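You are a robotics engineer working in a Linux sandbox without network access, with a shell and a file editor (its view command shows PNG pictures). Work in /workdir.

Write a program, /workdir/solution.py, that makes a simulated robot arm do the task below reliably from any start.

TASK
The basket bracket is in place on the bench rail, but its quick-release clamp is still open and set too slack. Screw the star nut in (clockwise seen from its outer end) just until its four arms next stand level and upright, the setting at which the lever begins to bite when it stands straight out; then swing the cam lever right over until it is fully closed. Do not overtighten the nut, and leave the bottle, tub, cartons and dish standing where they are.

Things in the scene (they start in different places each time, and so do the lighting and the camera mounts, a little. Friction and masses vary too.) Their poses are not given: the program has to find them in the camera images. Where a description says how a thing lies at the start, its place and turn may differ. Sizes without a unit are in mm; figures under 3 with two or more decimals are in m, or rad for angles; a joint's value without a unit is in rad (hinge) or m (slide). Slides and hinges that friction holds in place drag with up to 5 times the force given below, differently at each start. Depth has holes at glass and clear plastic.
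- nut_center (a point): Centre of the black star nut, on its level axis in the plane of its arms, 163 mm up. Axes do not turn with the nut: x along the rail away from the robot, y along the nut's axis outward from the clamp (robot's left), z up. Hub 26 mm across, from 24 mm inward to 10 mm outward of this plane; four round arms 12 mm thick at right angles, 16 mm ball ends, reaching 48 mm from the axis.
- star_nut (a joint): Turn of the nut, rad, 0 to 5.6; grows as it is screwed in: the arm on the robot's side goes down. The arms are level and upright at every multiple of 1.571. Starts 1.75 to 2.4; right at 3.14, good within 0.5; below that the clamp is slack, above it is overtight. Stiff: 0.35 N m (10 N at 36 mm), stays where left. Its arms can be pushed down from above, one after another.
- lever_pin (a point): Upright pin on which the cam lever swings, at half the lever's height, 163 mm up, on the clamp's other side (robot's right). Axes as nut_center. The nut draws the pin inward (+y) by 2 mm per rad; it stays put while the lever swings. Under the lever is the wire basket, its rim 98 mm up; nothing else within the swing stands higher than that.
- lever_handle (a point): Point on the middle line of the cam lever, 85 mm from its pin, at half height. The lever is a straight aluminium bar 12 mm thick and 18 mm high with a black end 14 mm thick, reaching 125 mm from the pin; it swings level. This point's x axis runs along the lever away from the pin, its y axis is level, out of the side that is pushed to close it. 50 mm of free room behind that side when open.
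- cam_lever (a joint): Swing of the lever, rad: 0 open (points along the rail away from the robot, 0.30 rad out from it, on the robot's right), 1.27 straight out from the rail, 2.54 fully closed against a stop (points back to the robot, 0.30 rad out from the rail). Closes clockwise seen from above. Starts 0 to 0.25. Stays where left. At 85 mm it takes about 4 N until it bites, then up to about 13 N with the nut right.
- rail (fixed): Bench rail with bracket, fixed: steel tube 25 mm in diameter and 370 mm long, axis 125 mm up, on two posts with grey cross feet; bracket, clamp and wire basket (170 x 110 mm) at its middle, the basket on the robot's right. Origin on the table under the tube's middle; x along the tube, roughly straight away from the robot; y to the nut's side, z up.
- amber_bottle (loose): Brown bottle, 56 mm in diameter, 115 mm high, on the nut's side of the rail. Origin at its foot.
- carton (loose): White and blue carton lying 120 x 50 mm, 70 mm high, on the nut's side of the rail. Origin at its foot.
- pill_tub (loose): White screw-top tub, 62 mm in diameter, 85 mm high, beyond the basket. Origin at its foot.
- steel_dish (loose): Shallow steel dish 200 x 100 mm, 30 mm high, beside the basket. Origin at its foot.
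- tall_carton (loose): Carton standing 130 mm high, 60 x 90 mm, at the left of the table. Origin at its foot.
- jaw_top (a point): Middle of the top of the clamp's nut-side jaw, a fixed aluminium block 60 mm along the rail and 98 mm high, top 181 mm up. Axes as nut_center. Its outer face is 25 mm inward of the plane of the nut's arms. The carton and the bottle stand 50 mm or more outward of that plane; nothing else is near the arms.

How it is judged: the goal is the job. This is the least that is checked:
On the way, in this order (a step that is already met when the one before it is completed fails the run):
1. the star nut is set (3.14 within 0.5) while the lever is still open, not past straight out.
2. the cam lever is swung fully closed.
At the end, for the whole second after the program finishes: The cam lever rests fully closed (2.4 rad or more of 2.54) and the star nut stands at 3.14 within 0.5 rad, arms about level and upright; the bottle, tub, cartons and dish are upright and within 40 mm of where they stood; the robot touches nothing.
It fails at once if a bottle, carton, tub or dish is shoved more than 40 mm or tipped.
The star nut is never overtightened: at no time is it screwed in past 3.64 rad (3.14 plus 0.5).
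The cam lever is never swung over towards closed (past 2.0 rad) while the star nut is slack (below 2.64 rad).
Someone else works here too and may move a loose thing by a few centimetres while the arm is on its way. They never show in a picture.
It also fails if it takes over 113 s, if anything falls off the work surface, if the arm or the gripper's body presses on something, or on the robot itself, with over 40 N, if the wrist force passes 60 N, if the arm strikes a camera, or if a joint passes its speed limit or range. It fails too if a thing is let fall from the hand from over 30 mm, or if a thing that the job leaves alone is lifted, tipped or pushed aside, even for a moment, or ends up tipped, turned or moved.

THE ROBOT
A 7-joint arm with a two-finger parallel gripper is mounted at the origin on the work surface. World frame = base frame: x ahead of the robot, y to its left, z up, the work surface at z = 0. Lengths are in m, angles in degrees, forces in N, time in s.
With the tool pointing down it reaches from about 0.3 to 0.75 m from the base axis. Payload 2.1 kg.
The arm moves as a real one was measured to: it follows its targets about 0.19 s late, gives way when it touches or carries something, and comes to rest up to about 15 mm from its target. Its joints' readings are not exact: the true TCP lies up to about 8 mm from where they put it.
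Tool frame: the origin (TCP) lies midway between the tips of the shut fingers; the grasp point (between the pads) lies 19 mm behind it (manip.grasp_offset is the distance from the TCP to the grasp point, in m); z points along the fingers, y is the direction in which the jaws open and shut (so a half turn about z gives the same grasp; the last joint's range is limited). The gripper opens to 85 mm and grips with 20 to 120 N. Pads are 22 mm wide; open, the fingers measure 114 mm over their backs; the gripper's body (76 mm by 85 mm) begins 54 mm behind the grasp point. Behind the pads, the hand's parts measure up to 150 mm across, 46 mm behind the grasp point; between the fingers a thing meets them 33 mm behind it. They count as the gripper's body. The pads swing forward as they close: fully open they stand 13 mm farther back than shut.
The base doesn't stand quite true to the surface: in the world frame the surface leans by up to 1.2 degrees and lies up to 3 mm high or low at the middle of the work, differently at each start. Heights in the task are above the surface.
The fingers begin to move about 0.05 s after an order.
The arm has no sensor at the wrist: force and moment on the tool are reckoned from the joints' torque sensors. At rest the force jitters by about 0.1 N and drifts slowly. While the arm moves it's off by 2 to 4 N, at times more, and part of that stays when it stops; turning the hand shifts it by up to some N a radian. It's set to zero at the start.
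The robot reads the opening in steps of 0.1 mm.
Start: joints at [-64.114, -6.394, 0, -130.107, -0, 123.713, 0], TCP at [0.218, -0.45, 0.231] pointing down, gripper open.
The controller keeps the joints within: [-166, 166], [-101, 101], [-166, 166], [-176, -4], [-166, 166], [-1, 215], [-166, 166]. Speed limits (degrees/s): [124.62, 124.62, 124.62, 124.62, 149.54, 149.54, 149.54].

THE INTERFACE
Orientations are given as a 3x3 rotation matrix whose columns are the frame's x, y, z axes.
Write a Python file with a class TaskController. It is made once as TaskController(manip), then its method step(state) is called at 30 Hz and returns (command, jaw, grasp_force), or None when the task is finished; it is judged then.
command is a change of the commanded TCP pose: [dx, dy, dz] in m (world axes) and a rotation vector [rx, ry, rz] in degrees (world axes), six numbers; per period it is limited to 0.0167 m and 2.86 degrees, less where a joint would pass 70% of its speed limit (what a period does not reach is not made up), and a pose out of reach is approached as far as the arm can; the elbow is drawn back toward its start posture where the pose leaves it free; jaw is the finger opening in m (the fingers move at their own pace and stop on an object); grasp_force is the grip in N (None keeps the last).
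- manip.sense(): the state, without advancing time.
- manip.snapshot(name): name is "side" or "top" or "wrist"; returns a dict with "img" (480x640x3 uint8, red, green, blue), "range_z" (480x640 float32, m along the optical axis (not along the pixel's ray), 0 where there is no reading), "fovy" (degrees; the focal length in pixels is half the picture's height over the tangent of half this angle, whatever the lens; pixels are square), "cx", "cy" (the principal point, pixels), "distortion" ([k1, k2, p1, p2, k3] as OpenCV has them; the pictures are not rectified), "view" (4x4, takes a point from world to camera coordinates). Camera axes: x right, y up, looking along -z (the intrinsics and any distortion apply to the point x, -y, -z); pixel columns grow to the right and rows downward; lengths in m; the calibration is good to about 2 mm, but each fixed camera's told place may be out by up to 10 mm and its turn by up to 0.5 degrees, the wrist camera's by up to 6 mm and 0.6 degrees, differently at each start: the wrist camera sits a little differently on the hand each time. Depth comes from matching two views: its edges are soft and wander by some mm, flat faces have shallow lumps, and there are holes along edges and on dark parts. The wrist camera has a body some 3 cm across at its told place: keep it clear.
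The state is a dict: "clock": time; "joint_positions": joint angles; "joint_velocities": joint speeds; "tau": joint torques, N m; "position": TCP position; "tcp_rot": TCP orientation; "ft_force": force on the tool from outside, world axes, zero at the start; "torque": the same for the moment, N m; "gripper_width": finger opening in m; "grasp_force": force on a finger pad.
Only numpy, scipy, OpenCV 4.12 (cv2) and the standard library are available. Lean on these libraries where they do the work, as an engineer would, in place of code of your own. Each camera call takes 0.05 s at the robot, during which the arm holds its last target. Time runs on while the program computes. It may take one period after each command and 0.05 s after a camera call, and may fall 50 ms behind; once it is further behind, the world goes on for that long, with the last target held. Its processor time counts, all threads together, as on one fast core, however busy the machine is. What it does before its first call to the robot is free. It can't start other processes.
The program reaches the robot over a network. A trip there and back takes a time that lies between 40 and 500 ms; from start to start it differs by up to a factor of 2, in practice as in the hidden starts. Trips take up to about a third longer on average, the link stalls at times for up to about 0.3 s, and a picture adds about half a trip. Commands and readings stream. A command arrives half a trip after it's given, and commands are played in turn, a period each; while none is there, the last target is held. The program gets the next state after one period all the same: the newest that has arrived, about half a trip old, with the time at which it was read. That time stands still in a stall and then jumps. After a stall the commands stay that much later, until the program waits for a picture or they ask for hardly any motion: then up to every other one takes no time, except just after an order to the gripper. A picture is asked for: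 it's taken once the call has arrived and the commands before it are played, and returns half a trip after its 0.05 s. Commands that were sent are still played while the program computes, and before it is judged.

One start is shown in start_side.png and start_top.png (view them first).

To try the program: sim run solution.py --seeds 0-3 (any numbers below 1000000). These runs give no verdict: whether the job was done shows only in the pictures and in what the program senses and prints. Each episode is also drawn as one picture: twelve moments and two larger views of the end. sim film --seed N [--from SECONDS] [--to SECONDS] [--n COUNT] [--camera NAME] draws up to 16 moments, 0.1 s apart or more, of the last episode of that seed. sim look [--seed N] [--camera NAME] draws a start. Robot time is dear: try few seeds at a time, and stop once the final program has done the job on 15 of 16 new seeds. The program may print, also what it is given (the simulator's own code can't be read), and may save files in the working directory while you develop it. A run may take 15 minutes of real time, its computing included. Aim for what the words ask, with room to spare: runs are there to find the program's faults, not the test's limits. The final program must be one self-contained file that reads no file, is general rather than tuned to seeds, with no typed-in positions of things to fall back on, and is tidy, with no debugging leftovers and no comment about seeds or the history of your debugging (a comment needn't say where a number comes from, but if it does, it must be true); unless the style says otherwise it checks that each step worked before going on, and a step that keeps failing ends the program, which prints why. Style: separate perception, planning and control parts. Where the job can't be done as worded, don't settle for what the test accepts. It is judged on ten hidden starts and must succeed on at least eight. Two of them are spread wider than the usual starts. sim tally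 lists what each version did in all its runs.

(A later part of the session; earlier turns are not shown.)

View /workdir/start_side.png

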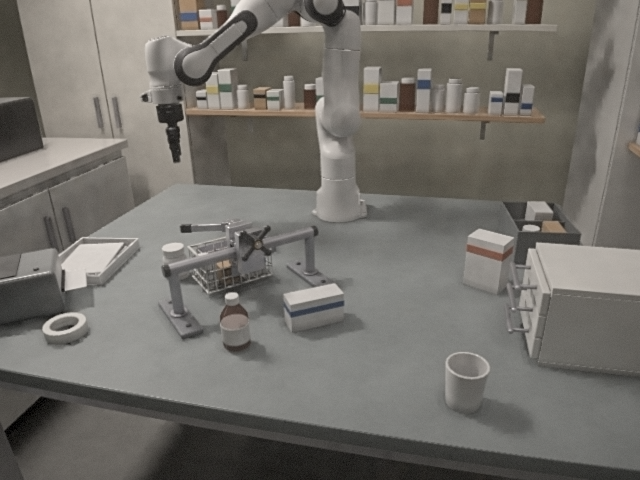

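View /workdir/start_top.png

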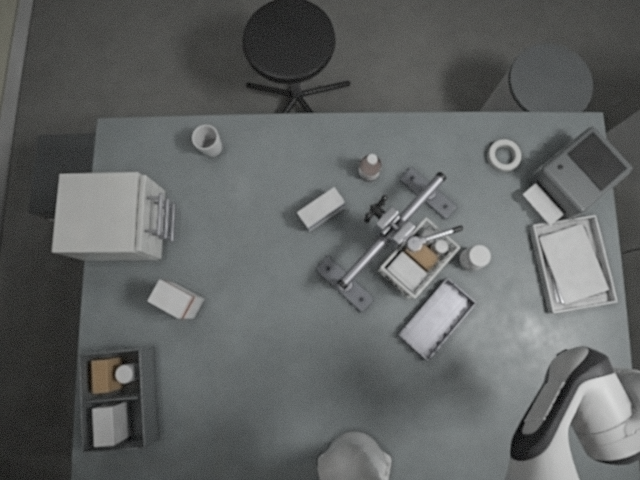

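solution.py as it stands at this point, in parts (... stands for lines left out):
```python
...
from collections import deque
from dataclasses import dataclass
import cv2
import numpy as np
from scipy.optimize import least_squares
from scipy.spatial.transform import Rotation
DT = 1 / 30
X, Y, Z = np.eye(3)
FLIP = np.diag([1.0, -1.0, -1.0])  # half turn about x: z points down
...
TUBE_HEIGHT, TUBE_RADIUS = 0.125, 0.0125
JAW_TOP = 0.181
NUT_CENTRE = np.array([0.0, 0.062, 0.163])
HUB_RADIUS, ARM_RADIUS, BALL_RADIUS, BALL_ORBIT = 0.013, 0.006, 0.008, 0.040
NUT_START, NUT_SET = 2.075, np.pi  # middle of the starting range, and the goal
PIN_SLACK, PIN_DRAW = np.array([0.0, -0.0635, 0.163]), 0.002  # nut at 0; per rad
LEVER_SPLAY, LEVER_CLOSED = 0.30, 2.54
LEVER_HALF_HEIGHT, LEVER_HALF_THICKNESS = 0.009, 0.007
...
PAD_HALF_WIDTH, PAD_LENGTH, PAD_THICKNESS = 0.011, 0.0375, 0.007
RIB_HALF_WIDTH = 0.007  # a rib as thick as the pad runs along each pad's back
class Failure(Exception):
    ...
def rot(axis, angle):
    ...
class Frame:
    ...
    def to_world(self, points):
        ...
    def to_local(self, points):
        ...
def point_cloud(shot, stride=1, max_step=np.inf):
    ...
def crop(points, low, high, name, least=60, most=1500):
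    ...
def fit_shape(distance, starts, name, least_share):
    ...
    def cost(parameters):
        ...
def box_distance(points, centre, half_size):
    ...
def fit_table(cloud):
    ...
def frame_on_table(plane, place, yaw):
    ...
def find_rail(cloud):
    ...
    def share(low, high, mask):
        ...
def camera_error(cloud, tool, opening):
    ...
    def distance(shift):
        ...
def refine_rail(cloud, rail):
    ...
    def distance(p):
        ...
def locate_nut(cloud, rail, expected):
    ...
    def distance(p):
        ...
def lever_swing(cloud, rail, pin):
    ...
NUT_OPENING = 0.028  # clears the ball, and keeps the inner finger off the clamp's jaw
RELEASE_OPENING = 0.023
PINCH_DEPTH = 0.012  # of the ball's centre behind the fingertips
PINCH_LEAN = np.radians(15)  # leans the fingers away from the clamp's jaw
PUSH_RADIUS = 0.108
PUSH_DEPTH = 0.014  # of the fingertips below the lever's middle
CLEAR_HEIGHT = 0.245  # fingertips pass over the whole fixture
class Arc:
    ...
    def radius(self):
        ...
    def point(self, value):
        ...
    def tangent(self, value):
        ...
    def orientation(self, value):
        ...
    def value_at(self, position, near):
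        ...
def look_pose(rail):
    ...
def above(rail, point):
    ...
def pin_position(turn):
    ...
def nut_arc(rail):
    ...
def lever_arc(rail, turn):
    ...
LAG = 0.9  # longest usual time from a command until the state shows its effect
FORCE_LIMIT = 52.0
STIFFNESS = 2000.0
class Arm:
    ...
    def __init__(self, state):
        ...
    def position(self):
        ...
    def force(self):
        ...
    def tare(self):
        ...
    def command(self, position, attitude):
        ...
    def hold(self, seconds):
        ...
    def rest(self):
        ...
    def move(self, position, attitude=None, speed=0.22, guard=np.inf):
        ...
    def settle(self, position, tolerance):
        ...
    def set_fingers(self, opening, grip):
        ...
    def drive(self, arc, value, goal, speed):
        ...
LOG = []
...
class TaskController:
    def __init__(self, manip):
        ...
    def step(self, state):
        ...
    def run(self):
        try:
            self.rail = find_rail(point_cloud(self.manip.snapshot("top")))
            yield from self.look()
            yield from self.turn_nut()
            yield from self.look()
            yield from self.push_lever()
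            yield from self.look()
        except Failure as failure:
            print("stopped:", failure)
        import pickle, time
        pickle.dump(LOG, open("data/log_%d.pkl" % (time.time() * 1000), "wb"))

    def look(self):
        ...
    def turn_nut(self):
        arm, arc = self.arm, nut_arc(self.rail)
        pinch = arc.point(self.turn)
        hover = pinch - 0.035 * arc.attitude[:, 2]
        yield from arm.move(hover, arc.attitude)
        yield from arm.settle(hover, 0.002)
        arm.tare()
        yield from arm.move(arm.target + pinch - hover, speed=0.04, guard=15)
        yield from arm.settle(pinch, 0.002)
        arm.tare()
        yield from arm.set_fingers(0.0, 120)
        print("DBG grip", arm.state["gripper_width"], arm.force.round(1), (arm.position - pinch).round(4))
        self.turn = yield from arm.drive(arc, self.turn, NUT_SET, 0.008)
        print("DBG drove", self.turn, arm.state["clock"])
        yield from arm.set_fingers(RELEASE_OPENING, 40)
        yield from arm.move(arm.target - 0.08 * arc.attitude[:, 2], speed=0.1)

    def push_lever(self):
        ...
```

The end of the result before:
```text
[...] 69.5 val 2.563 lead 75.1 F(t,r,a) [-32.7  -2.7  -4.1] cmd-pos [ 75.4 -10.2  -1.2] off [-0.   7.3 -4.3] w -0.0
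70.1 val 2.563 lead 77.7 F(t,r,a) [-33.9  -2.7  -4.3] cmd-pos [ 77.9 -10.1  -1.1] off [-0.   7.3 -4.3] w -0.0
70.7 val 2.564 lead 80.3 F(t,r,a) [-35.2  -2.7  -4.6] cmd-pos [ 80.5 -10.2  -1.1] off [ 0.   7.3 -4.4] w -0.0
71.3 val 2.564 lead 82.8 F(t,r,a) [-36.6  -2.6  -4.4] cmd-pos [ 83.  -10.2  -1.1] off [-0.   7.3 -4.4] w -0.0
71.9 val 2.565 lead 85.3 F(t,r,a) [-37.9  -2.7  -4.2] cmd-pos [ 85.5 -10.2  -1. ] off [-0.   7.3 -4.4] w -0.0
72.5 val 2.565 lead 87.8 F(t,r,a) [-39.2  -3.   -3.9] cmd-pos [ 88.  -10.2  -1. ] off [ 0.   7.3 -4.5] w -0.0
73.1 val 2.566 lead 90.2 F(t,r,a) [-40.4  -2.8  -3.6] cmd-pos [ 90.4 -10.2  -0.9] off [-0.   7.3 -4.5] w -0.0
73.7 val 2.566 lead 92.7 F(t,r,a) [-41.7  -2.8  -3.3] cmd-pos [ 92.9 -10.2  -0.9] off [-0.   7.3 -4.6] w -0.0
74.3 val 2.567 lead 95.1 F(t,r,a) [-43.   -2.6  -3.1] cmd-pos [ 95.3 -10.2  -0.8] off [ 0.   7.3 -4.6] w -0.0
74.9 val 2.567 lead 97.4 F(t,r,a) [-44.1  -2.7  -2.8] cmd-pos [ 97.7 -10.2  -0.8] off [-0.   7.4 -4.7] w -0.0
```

```bash
cd /workdir; sim film --seed 1 --from 17 --to 37 --n 12 --camera wrist;  sim film --seed 1 --from 17 --to 37 --n 12 --camera side; python3 - <<'E'
import pickle,glob,sys,numpy as np
np.set_printoptions(linewidth=200,suppress=True,precision=1)
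for f in sorted(glob.glob('data/log_*'))[-2:]:
    L=np.array(pickle.load(open(f,'rb'))); L=L[L[:,0]<40][-75:]; print(f)
    for r in L[::3]:
        t,a=r[12:15],r[15:18]; B=np.array([t,np.cross(t,a),a])
        print('%.1f val %.3f lead %.1f'%(r[0],r[1],r[2]*1e3),'F(t,r,a)',B@r[3:6],'cmd-pos',B@(r[6:9]-r[9:12])*1e3,'off',B@r[19:22]*1e3,'w %.1f'%(r[18]*1e3))
E
ls -t pics | head -3
```

```text
picture: /workdir/pics/part_0_1.png
picture: /workdir/pics/part_1_1.png
data/log_1799215751811.pkl
30.8 val 2.326 lead 83.7 F(t,r,a) [-23.8   5.1  -2.8] cmd-pos [76.6 -4.2  3.1] off [ 0.   0.4 -3.2] w 9.4
30.9 val 2.330 lead 84.4 F(t,r,a) [-24.    5.2  -2.8] cmd-pos [77.3 -4.1  3.1] off [ 0.   0.4 -3.2] w 9.4
31.0 val 2.334 lead 85.0 F(t,r,a) [-24.2   5.4  -2.6] cmd-pos [77.9 -4.2  3.1] off [-0.   0.4 -3.2] w 9.4
31.1 val 2.338 lead 85.6 F(t,r,a) [-24.3   5.6  -2.7] cmd-pos [78.6 -4.1  3.1] off [ 0.   0.3 -3.2] w 9.4
31.2 val 2.342 lead 86.3 F(t,r,a) [-24.4   5.8  -2.8] cmd-pos [79.3 -4.2  3.2] off [ 0.   0.3 -3.2] w 9.4
31.3 val 2.346 lead 86.9 F(t,r,a) [-24.5   6.3  -2.5] cmd-pos [79.9 -4.2  3.1] off [-0.   0.3 -3.2] w 9.4
31.4 val 2.350 lead 87.6 F(t,r,a) [-24.7   6.5  -2.5] cmd-pos [80.6 -4.3  3.2] off [-0.   0.3 -3.2] w 9.4
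31.5 val 2.354 lead 88.2 F(t,r,a) [-24.7   6.9  -2.4] cmd-pos [81.2 -4.2  3.2] off [-0.   0.3 -3.2] w 9.4
31.6 val 2.357 lead 88.9 F(t,r,a) [-24.9   7.3  -2.4] cmd-pos [81.9 -4.4  3.2] off [ 0.   0.3 -3.2] w 9.4
31.7 val 2.362 lead 89.5 F(t,r,a) [-24.8   7.6  -2.6] cmd-pos [82.5 -4.2  3.2] off [-0.   0.3 -3.3] w 9.4
31.8 val 2.366 lead 90.1 F(t,r,a) [-25.1   7.9  -2.6] cmd-pos [83.2 -4.3  3.2] off [-0.   0.3 -3.3] w 9.4
31.9 val 2.370 lead 90.8 F(t,r,a) [-25.1   8.4  -2.7] cmd-pos [83.9 -4.3  3.2] off [-0.   0.3 -3.3] w 9.4
32.0 val 2.374 lead 91.4 F(t,r,a) [-25.4   8.5  -2.9] cmd-pos [84.5 -4.3  3.2] off [-0.   0.3 -3.3] w 9.4
32.1 val 2.379 lead 92.0 F(t,r,a) [-25.5   8.8  -2.8] cmd-pos [85.2 -4.3  3.2] off [ 0.   0.2 -3.3] w 9.4
32.2 val 2.382 lead 92.7 F(t,r,a) [-25.7   9.   -2.8] cmd-pos [85.8 -4.4  3.2] off [-0.   0.2 -3.3] w 9.4
32.3 val 2.387 lead 93.3 F(t,r,a) [-25.9   9.6  -2.7] cmd-pos [86.5 -4.3  3.2] off [ 0.   0.2 -3.3] w 9.4
32.4 val 2.391 lead 93.9 F(t,r,a) [-26.1   9.8  -2.8] cmd-pos [87.1 -4.4  3.2] off [ 0.   0.2 -3.3] w 9.4
32.5 val 2.395 lead 94.6 F(t,r,a) [-26.2  10.4  -3.1] cmd-pos [87.8 -4.3  3.2] off [ 0.   0.2 -3.3] w 9.4
32.6 val 2.399 lead 95.2 F(t,r,a) [-26.2  10.7  -2.9] cmd-pos [88.4 -4.4  3.2] off [-0.   0.2 -3.3] w 9.4
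32.7 val 2.404 lead 95.8 F(t,r,a) [-26.5  11.3  -2.8] cmd-pos [89.1 -4.4  3.2] off [ 0.   0.2 -3.3] w 9.4
32.8 val 2.407 lead 96.5 F(t,r,a) [-26.7  11.7  -2.9] cmd-pos [89.7 -4.5  3.3] off [-0.   0.2 -3.3] w 9.4
32.9 val 2.412 lead 97.1 F(t,r,a) [-27.1  12.1  -2.9] cmd-pos [90.4 -4.4  3.3] off [-0.   0.2 -3.3] w 9.4
33.0 val 2.426 lead 97.3 F(t,r,a) [-21.5  15.7  -2. ] cmd-pos [90.7 -3.5  3.2] off [-0.   0.2 -3.3] w 9.4
33.1 val 2.648 lead 89.3 F(t,r,a) [-20.2  -5.2  -0.2] cmd-pos [82.3  8.6  3.1] off [-0.   2.  -3.1] w 8.2
33.2 val 2.959 lead 77.6 F(t,r,a) [-12.    0.    3.7] cmd-pos [70.2 11.2  3.1] off [ 0.   7.  -3.1] w 3.6
data/log_1799215761390.pkl
29.4 val 2.501 lead 58.7 F(t,r,a) [-17.5   8.6   3.8] cmd-pos [56.3 -9.7 -3.4] off [-0.   2.3 -3.8] w 9.4
29.5 val 2.506 lead 59.3 F(t,r,a) [-17.7   8.9   3.8] cmd-pos [56.9 -9.7 -3.4] off [-0.   2.3 -3.8] w 9.4
29.6 val 2.510 lead 60.0 F(t,r,a) [-17.7   9.2   3.9] cmd-pos [57.6 -9.8 -3.4] off [ 0.   2.3 -3.8] w 9.4
29.7 val 2.516 lead 60.5 F(t,r,a) [-18.    8.9   4. ] cmd-pos [58.2 -9.7 -3.4] off [ 0.   2.3 -3.8] w 9.4
29.8 val 2.522 lead 61.1 F(t,r,a) [-18.3   9.4   3.7] cmd-pos [58.8 -9.7 -3.4] off [ 0.   2.3 -3.9] w 9.4
29.9 val 2.526 lead 61.7 F(t,r,a) [-18.4   9.7   3.8] cmd-pos [59.4 -9.7 -3.4] off [ 0.   2.3 -3.8] w 9.4
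30.0 val 2.532 lead 62.3 F(t,r,a) [-19.  10.   4.] cmd-pos [60.1 -9.7 -3.4] off [ 0.   2.3 -3.9] w 9.4
30.1 val 2.538 lead 62.9 F(t,r,a) [-19.1  10.    4.3] cmd-pos [60.7 -9.7 -3.4] off [-0.   2.3 -3.9] w 9.4
30.1 val 2.540 lead 63.6 F(t,r,a) [-19.3  10.2   4.2] cmd-pos [61.4 -9.9 -3.4] off [ 0.   2.3 -3.9] w 9.4
30.1 val 2.540 lead 64.4 F(t,r,a) [-19.3  10.2   4.2] cmd-pos [ 62.2 -10.   -3.4] off [-0.   2.3 -3.9] w 9.4
30.4 val 2.553 lead 64.6 F(t,r,a) [-20.   10.6   4.2] cmd-pos [62.6 -9.6 -3.4] off [-0.   2.3 -3.9] w 9.4
30.5 val 2.559 lead 65.2 F(t,r,a) [-20.5  10.7   4.2] cmd-pos [63.2 -9.7 -3.4] off [ 0.   2.3 -3.9] w 9.4
30.6 val 2.564 lead 65.8 F(t,r,a) [-20.9  10.9   4.4] cmd-pos [63.8 -9.7 -3.4] off [ 0.   2.2 -3.9] w 9.4
30.7 val 2.569 lead 66.4 F(t,r,a) [-21.1  11.2   4.5] cmd-pos [64.5 -9.8 -3.4] off [-0.   2.2 -3.9] w 9.4
30.8 val 2.576 lead 66.9 F(t,r,a) [-21.6  11.8   4.5] cmd-pos [65.  -9.7 -3.4] off [-0.   2.2 -3.9] w 9.4
30.9 val 2.581 lead 67.5 F(t,r,a) [-21.9  12.    4.7] cmd-pos [65.7 -9.7 -3.4] off [ 0.   2.2 -3.9] w 9.4
31.0 val 2.590 lead 68.0 F(t,r,a) [-15.8   8.7   1.1] cmd-pos [66.2 -9.6 -3.3] off [-0.   2.3 -3.9] w 9.4
31.1 val 2.790 lead 60.8 F(t,r,a) [-11.7   3.6  -0.8] cmd-pos [59.7 -2.5 -3.6] off [ 0.   4.8 -3.7] w 8.8
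31.2 val 3.030 lead 51.8 F(t,r,a) [-14.8  -0.4   0.9] cmd-pos [52.2 -3.3 -3.3] off [ 0.   7.8 -3.9] w 9.0
31.3 val 3.097 lead 49.4 F(t,r,a) [-14.9  -1.7   1.1] cmd-pos [51.3 -9.7 -3.3] off [ 0.   8.2 -4. ] w 9.0
31.4 val 3.111 lead 49.1 F(t,r,a) [-14.7  -2.1   0.9] cmd-pos [ 51.4 -13.4  -3.3] off [ 0.   8.2 -4. ] w 9.0
31.5 val 3.112 lead 49.2 F(t,r,a) [-14.6  -2.4   0.7] cmd-pos [ 51.6 -14.9  -3.3] off [ 0.   8.1 -4. ] w 9.0
31.6 val 3.117 lead 49.2 F(t,r,a) [-15.   -2.1   0.9] cmd-pos [ 51.7 -15.4  -3.3] off [ 0.   8.1 -4. ] w 9.0
31.7 val 3.123 lead 49.2 F(t,r,a) [-15.5  -2.    0.9] cmd-pos [ 51.7 -15.5  -3.2] off [-0.   8.1 -4. ] w 9.0
31.8 val 3.129 lead 49.1 F(t,r,a) [-16.3  -1.2   1.3] cmd-pos [ 51.7 -15.4  -3.2] off [-0.   8.1 -4. ] w 9.0
part_1_1.png
part_0_1.png
film_6_1.png
```

View /workdir/pics/part_0_1.png

View /workdir/pics/part_1_1.png

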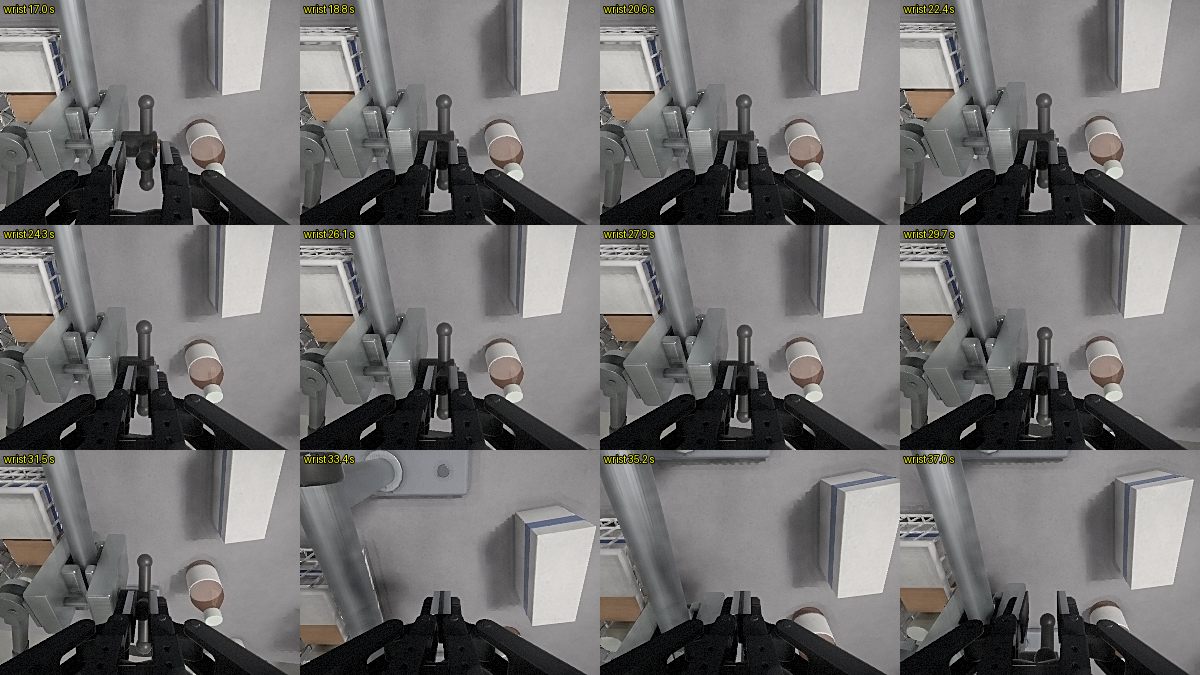

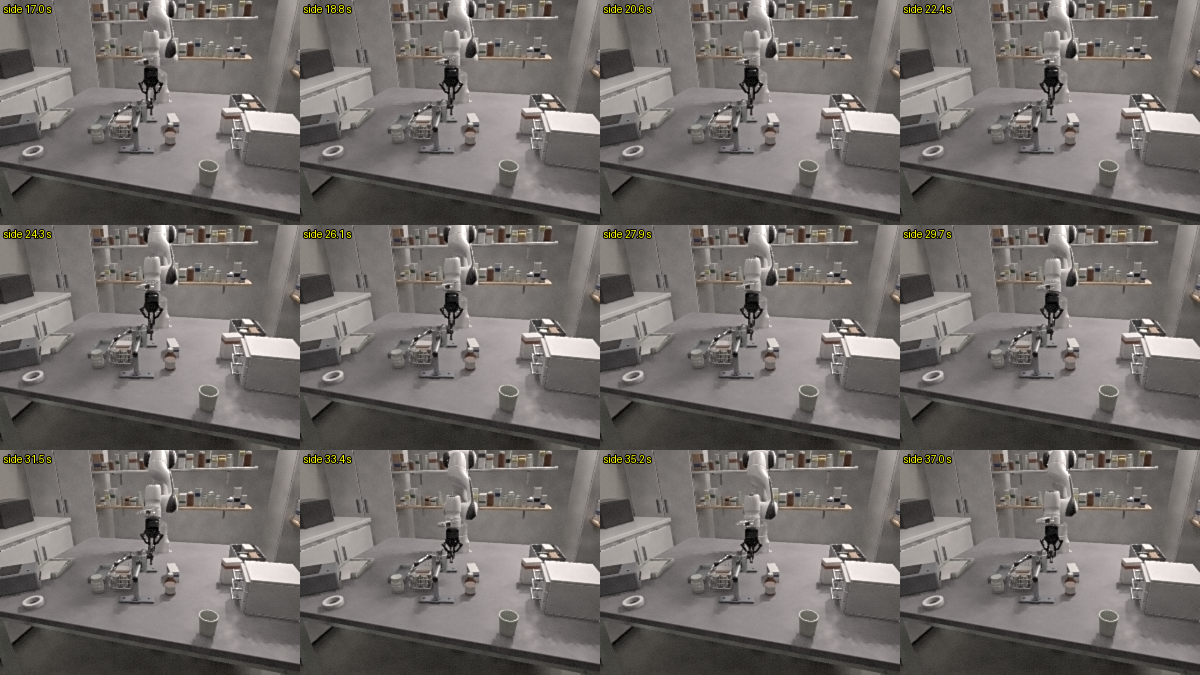

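```bash
cd /workdir; python3 - <<'E'
s=open('solution.py').read()
s=s.replace('''        yield from arm.set_fingers(0.0, 120)
''','''        S=[]
        for g in (20,35,50,70,90,120,50):
            yield from arm.set_fingers(0.0, g)
            S.append(self.manip.snapshot("wrist")["img"][240:480,200:440,::-1])
            print("G",g,arm.state["gripper_width"],arm.state["grasp_force"],arm.force.round(1),(arm.position-pinch).round(4))
        cv2.imwrite("m.png",cv2.resize(np.vstack([np.hstack(S[:3]),np.hstack(S[3:6])]),None,fx=2.5,fy=2.5))
        raise Failure("x")
''').replace('pickle.dump(LOG','(LOG')
open('exp.py','w').write(s)
E
sim run exp.py --seeds 1-1 | grep -v DBG
```

View /workdir/m.png

```text
seed 1: ran (31.07 s, 0.95 s of it while the program computed)
  peaks (forces smoothed over 0.04 s; joint_speed as a share of its limit): {'wrist_N': 11.01, 'joint_speed': 0.48}
  printed:
    7.7 s: nut 1.95 rad, lever 0.11 rad
    G 20 0.013552 19.56516981124878 [-5.9  1.4  4.9] [-0.002   0.0023 -0.    ]
    G 35 0.012826 34.0278822183609 [-7.2  1.3  5.3] [-0.002   0.0023  0.0001]
    G 50 0.0121 48.6703222990036 [-7.6  1.1  5.5] [-0.002   0.0023  0.0001]
    G 70 0.011253 68.25280666351318 [-7.3  1.2  5.8] [-0.0021  0.0023  0.0002]
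    G 90 0.010406 87.90530315658543 [-6.9  1.4  5.5] [-0.0021  0.0023  0.0003]
    G 120 0.009438 117.50246800482273 [-5.7  1.2  4.5] [-0.0021  0.0023  0.0004]
    G 50 0.009438 117.5045932084322 [-5.6  1.3  4.6] [-0.0021  0.0023  0.0004]
    stopped: x
seed 1 drawn, picture: /workdir/pics/film_7_1.png
1 run
```

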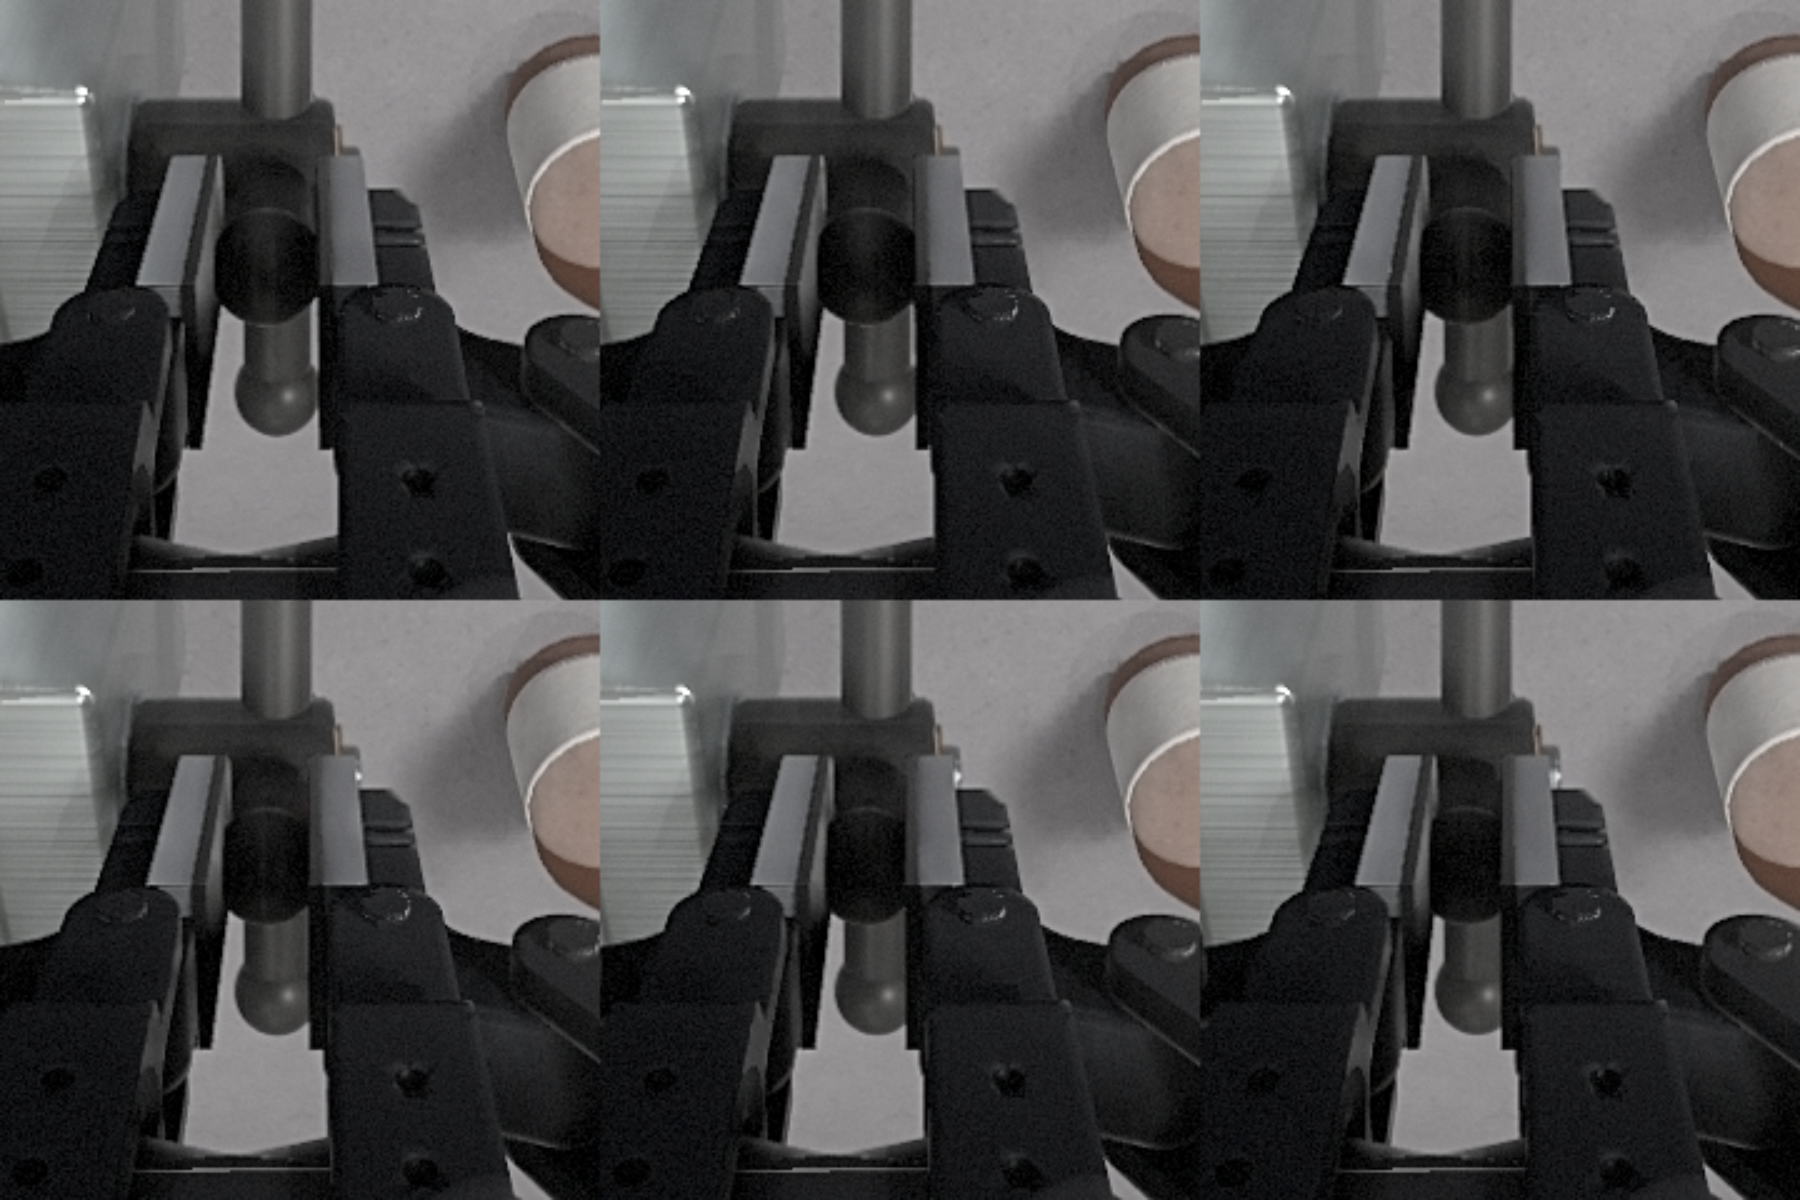

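```bash
cd /workdir; cat > kin.py <<'E'
import numpy as np
from solution import *
DH=[(0,.333,0),(0,0,-90),(0,.316,90),(.0825,0,90),(-.0825,.384,-90),(0,0,90),(.088,0,90)]
q0=np.radians([-64.114,-6.394,0,-130.107,0,123.713,0])
def fk(q,L):
    T=np.eye(4);A=[]
    for (a,d,al),t in zip(DH,q):
        M=np.eye(4);M[:3,:3]=rot(X,np.radians(al))@rot(Z,t);M[:3,3]=[a,0,0]+rot(X,np.radians(al))@[0,0,d];T=T@M;A.append(T)
    p=T[:3,3]+L*T[:3,2];J=np.array([np.r_[np.cross(a[:3,2],p-a[:3,3]),a[:3,2]] for a in A]).T
    return p,T[:3,:3],J
L=fk(q0,0)[0][2]-0.231;print(L,fk(q0,L)[:2])
def ik(p,R,q):
    for i in range(150):
        a,B,J=fk(q,L);e=np.r_[p-a,Rotation.from_matrix(R@B.T).as_rotvec()];Ji=J.T@np.linalg.inv(J@J.T+1e-5*np.eye(6))
        dq=Ji@e+0.05*(np.eye(7)-Ji@J)@(q0-q);q=q+dq*min(1,.1/abs(dq).max())
    return q,np.linalg.norm(e)
for x,y,yaw in [(.46,0,0),(.46,-.1,-.7),(.46,.1,.6),(.46,.1,-.7),(.46,-.1,.6),(.55,0,0),(.68,0,0),(.68,.1,-.7),(.68,.1,.6)]:
    r=Frame(np.array([x,y,0]),rot(Z,yaw));q,_=ik(*look_pose(r),q0);o=[]
    for phi,lean in((10,-35),(90,57)):
        R=r.axes@rot(-Y,np.radians(lean))@FLIP;p=r.to_world(NUT_CENTRE+rot(-Y,np.radians(phi))@Z*.034)+.008*R[:,2]
        q,e=ik(p,R,q);o+=[np.degrees(q).round(),round(e,3)]
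    a=lever_arc(r,3.14)
    for v in (-.2,2.54):
        q,e=ik(a.point(v),a.orientation(v),ik(*look_pose(r),q0)[0]);o+=[np.degrees(q).round()[[3,6]],round(e,3)]
    print(x,y,yaw,*o)
E
python3 kin.py
```

```text
0.28071503790005203 (array([ 0.21829439, -0.44983925,  0.231     ]), array([[ 4.36581972e-01, -8.99664483e-01, -3.52650707e-16],
       [-8.99664483e-01, -4.36581972e-01, -3.80071020e-16],
       [ 1.01736656e-16,  4.41326791e-16, -1.00000000e+00]]))
0.46 0 0 [ -21.   20.   29. -105.   -4.   88.   11.] 0.0 [ -13.   12.   34. -178.   23.  247.   -4.] 0.0 [-121.  -81.] 0.0 [-157.   45.] 0.0
0.46 -0.1 -0.7 [ -33.   22.   22. -102.    9.   91.   27.] 0.0 [ -71.  -52.  101. -167.   24.  193.   57.] 0.0 [-125.  -63.] 0.0 [-163.   75.] 0.0
0.46 0.1 0.6 [ -10.   18.   36. -109.  -14.   88.   -2.] 0.0 [ -36.  -44.   63. -176.  138.  129. -122.] 0.0 [-116.  -94.] 0.0 [-146.   27.] 0.0
0.46 0.1 -0.7 [ -22.   20.   30. -107.   16.  100.   43.] 0.0 [  -6.    5.   47. -143.  -79.  118.  141.] 0.0 [-133.  -44.] 0.0 [-164.   99.] 0.0
0.46 -0.1 0.6 [ -27.    9.   32. -120.  -21.   95.  -21.] 0.0 [ -44.  -18.   11. -167.   92.  126. -143.] 0.0 [-118. -116.] 0.0 [-135.   10.] 0.0
0.55 0 0 [-11.  36.  22. -79.  -7.  78.  11.] 0.0 [-100.  -35.  109. -165.  -10.  235.   40.] 0.0 [-99. -77.] 0.0 [-142.   57.] 0.0
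0.68 0 0 [  3.  66.   4. -25.  -0.  57.   6.] 0.053 [-53. 104. -91.  88.  33. 134.  53.] 0.0 [-46. -83.] 0.0 [-116.   66.] 0.0
0.68 0.1 -0.7 [ -5.  68.  28. -27.   0.  69.  53.] 0.051 [   9.   30.   20. -107.  -87.  121.  126.] 0.0 [-77. -37.] 0.0 [-127.  125.] 0.0
0.68 0.1 0.6 [ 21.  67. -12. -23.  -1.  57. -22.] 0.025 [-55. 119. -84.  87.  66. 143.  -7.] 0.0 [ -31. -109.] 0.007 [-99.  40.] 0.0
```

```bash
cd /workdir; sim film --seed 0 --from 30.6 --to 31.4 --n 4 --camera wrist; sim film --seed 0 --from 21 --to 33 --n 4 --camera wrist; ls -t pics | head -2;  python3 -c "
import cv2,glob,os,numpy as np
f=sorted(glob.glob('pics/part*'),key=os.path.getmtime)[-2:]
I=[cv2.imread(x) for x in f]; print([i.shape for i in I])
im=np.vstack(I); im=np.uint8(255*(im/255.)**0.6); cv2.imwrite('m.png',cv2.resize(im,None,fx=1600/im.shape[1],fy=1600/im.shape[1],interpolation=cv2.INTER_CUBIC))"
```

View /workdir/m.png

```text
picture: /workdir/pics/part_2_0.png
picture: /workdir/pics/part_3_0.png
part_3_0.png
part_2_0.png
[(900, 1200, 3), (900, 1200, 3)]
```

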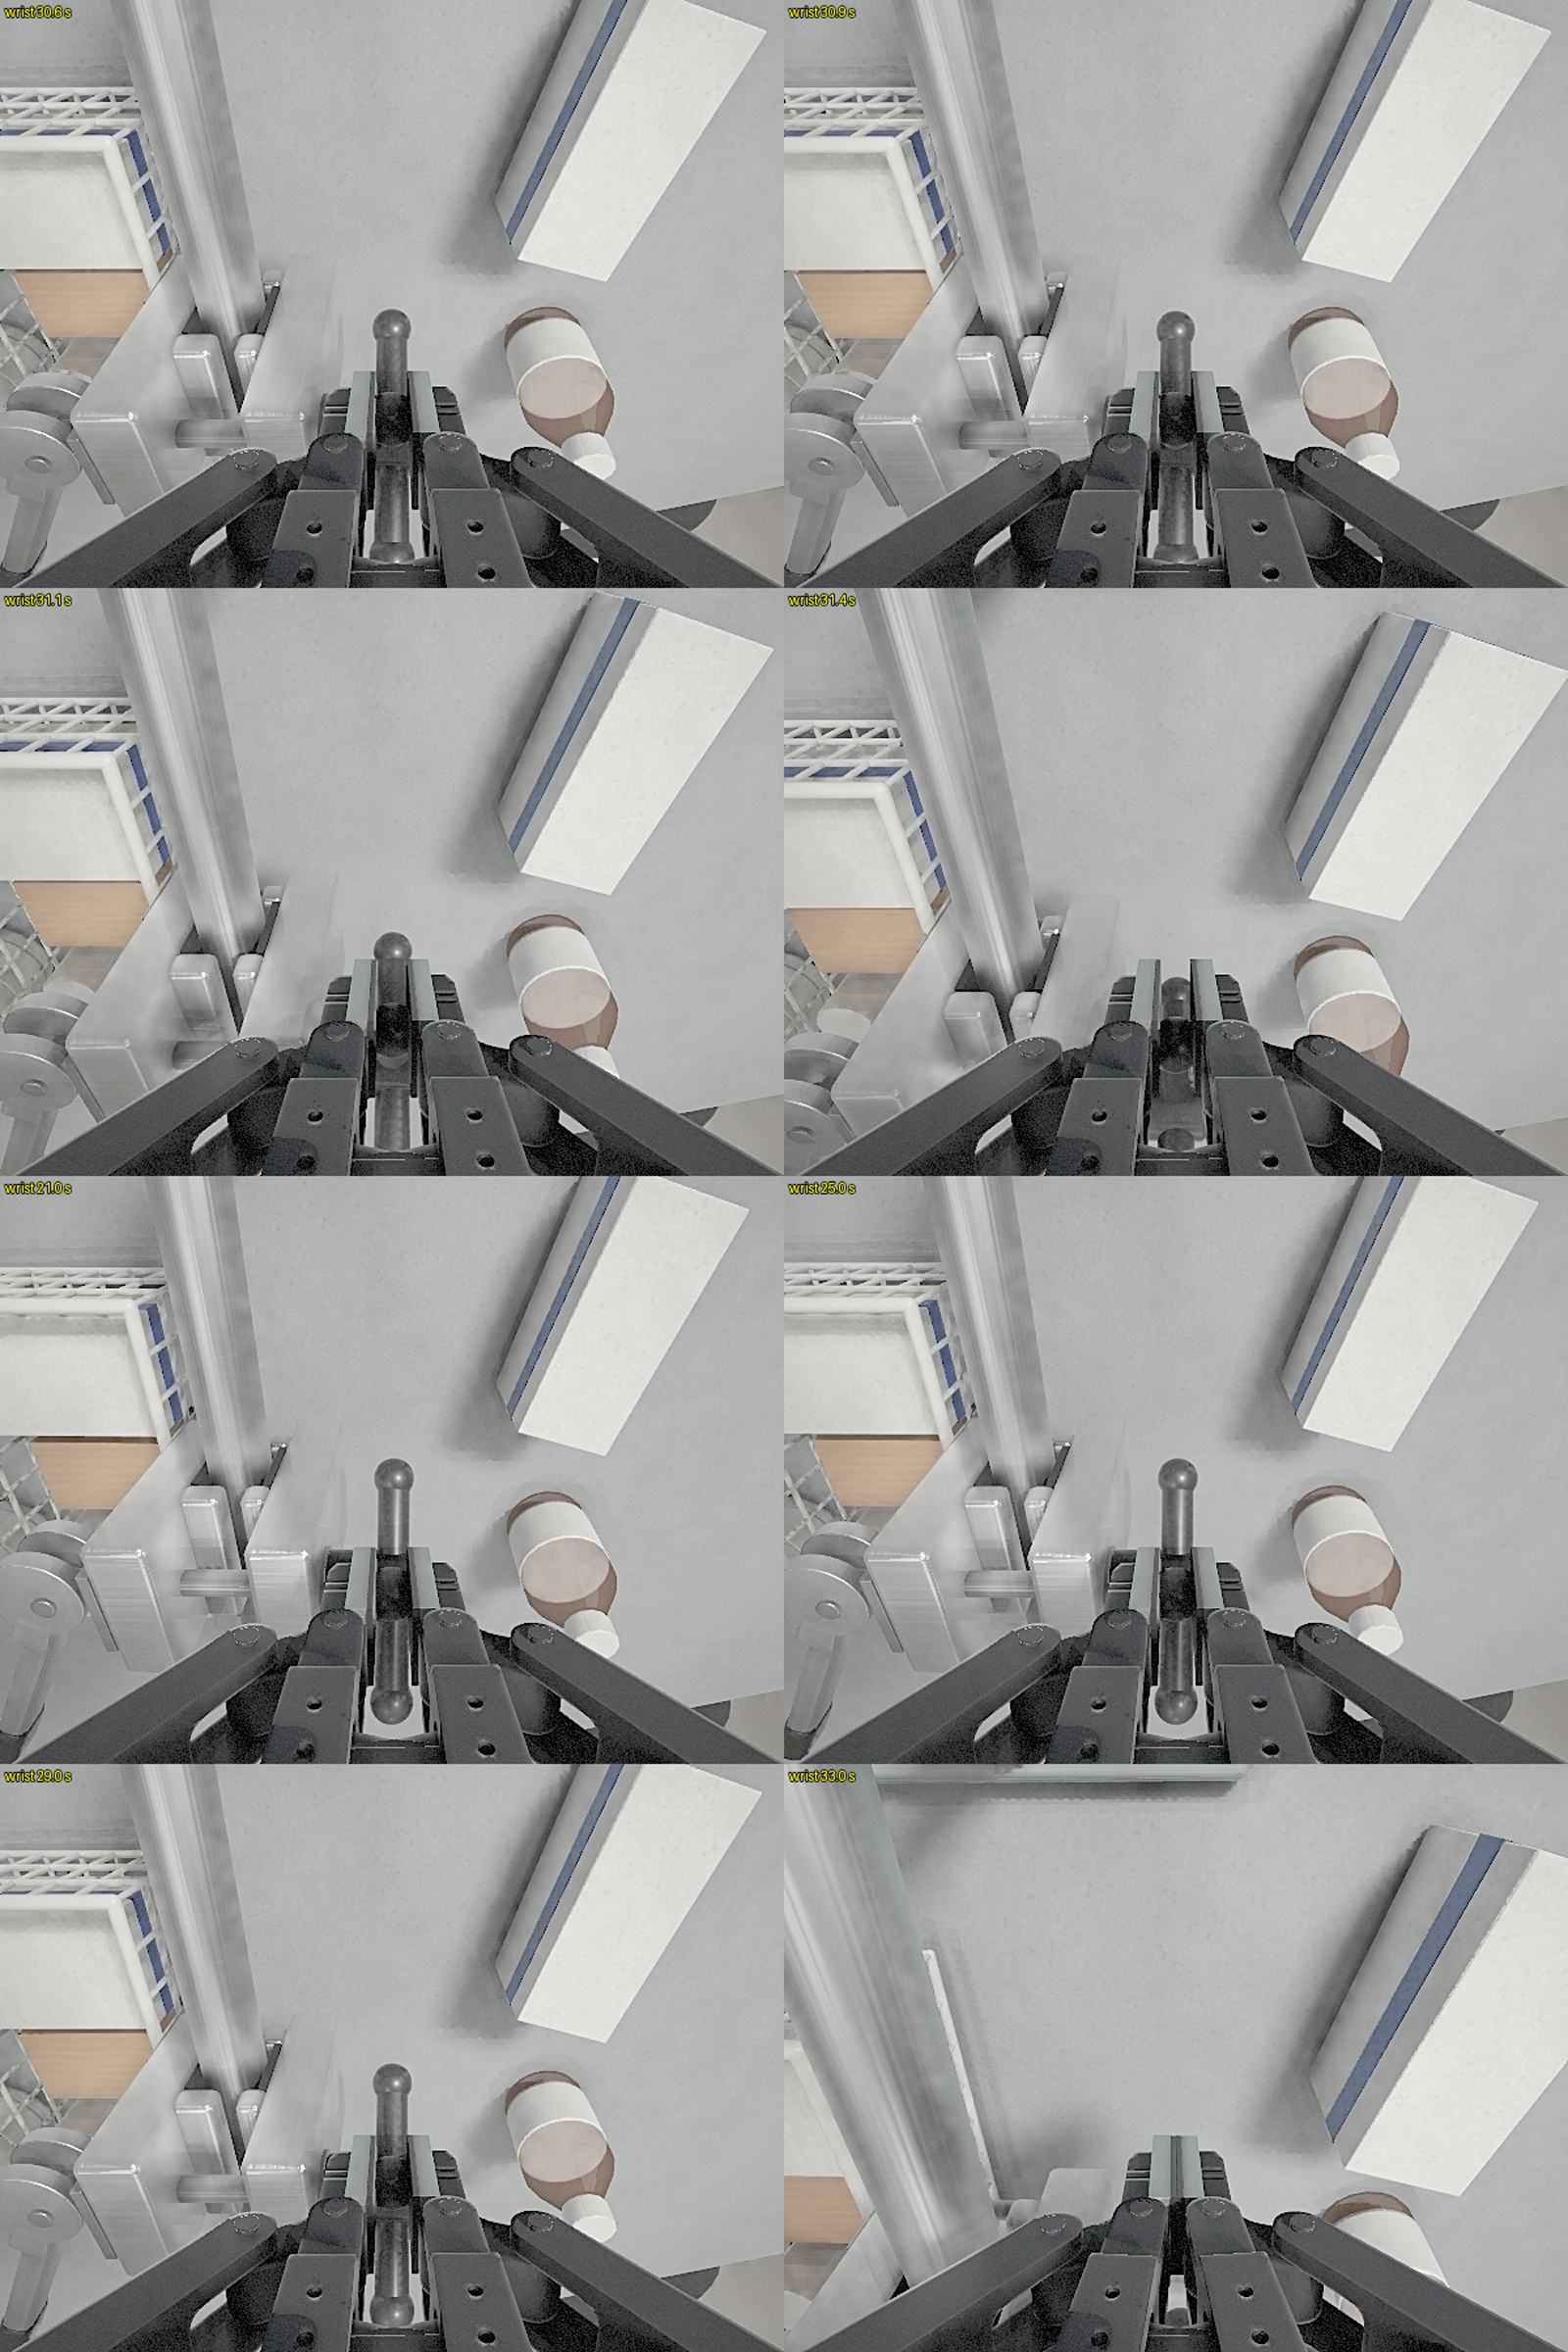

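```bash
cd /workdir; sed -i '/^for x,y,yaw/,$d' kin.py; cat > t2.py <<'E'
from kin import *
np.set_printoptions(precision=2,suppress=True,linewidth=200)
def C(q,kt=400,kr=15,Lx=0.107,s=1):
    J=fk(q,Lx)[2]; K=J.T@np.diag([kt]*3+[kr]*3)@J+s*np.diag([40,30,50,25,35,25,10]); Jt=fk(q,L)[2]; return (Jt@np.linalg.inv(K)@Jt.T)[:3,:3]*1e3
for x in (.48,.55,.64):
  for lean in (-15,15):
    R=rot(-Y,np.radians(lean))@FLIP; q,e=ik(np.array([x-.02,.06,.19]),R,np.radians([0,0,0,-120,0,120,0.])); print(x,lean,C(q).ravel())
    if x==.55 and lean==15:
        for t in ([-.67,0,-.74],[-.91,0,-.41]): print(t,np.linalg.solve(C(q),np.array(t)*90))
for q in ([-2,-18,-4,-154,-5,135,96],[-11,-2,-2,-137,-3,136,53]): print(np.linalg.inv(C(np.radians(q))))
E
python3 t2.py
```

```text
0.28071503790005203 (array([ 0.21829439, -0.44983925,  0.231     ]), array([[ 4.36581972e-01, -8.99664483e-01, -3.52650707e-16],
       [-8.99664483e-01, -4.36581972e-01, -3.80071020e-16],
       [ 1.01736656e-16,  4.41326791e-16, -1.00000000e+00]]))
0.48 -15 [ 2.46  0.11  0.47  0.11  2.54 -0.08  0.47 -0.08  1.6 ]
0.48 15 [ 2.04  0.12  1.17  0.12  2.35 -0.01  1.17 -0.01  2.01]
0.55 -15 [ 2.46  0.08  0.36  0.08  2.7  -0.06  0.36 -0.06  1.74]
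0.55 15 [ 2.09  0.15  1.13  0.15  2.58 -0.1   1.13 -0.1   2.05]
[-0.67, 0, -0.74] [-16.13   0.07 -23.56]
[-0.91, 0, -0.41] [-42.48   2.69   5.57]
0.64 -15 [ 2.4   0.02  0.2   0.02  2.86 -0.01  0.2  -0.01  1.89]
0.64 15 [ 2.12  0.13  1.    0.13  2.82 -0.08  1.   -0.08  2.19]
[[ 0.52 -0.01 -0.29]
 [-0.01  0.5   0.04]
 [-0.29  0.04  0.77]]
[[ 0.46 -0.02 -0.2 ]
 [-0.02  0.43  0.05]
 [-0.2   0.05  0.63]]
```

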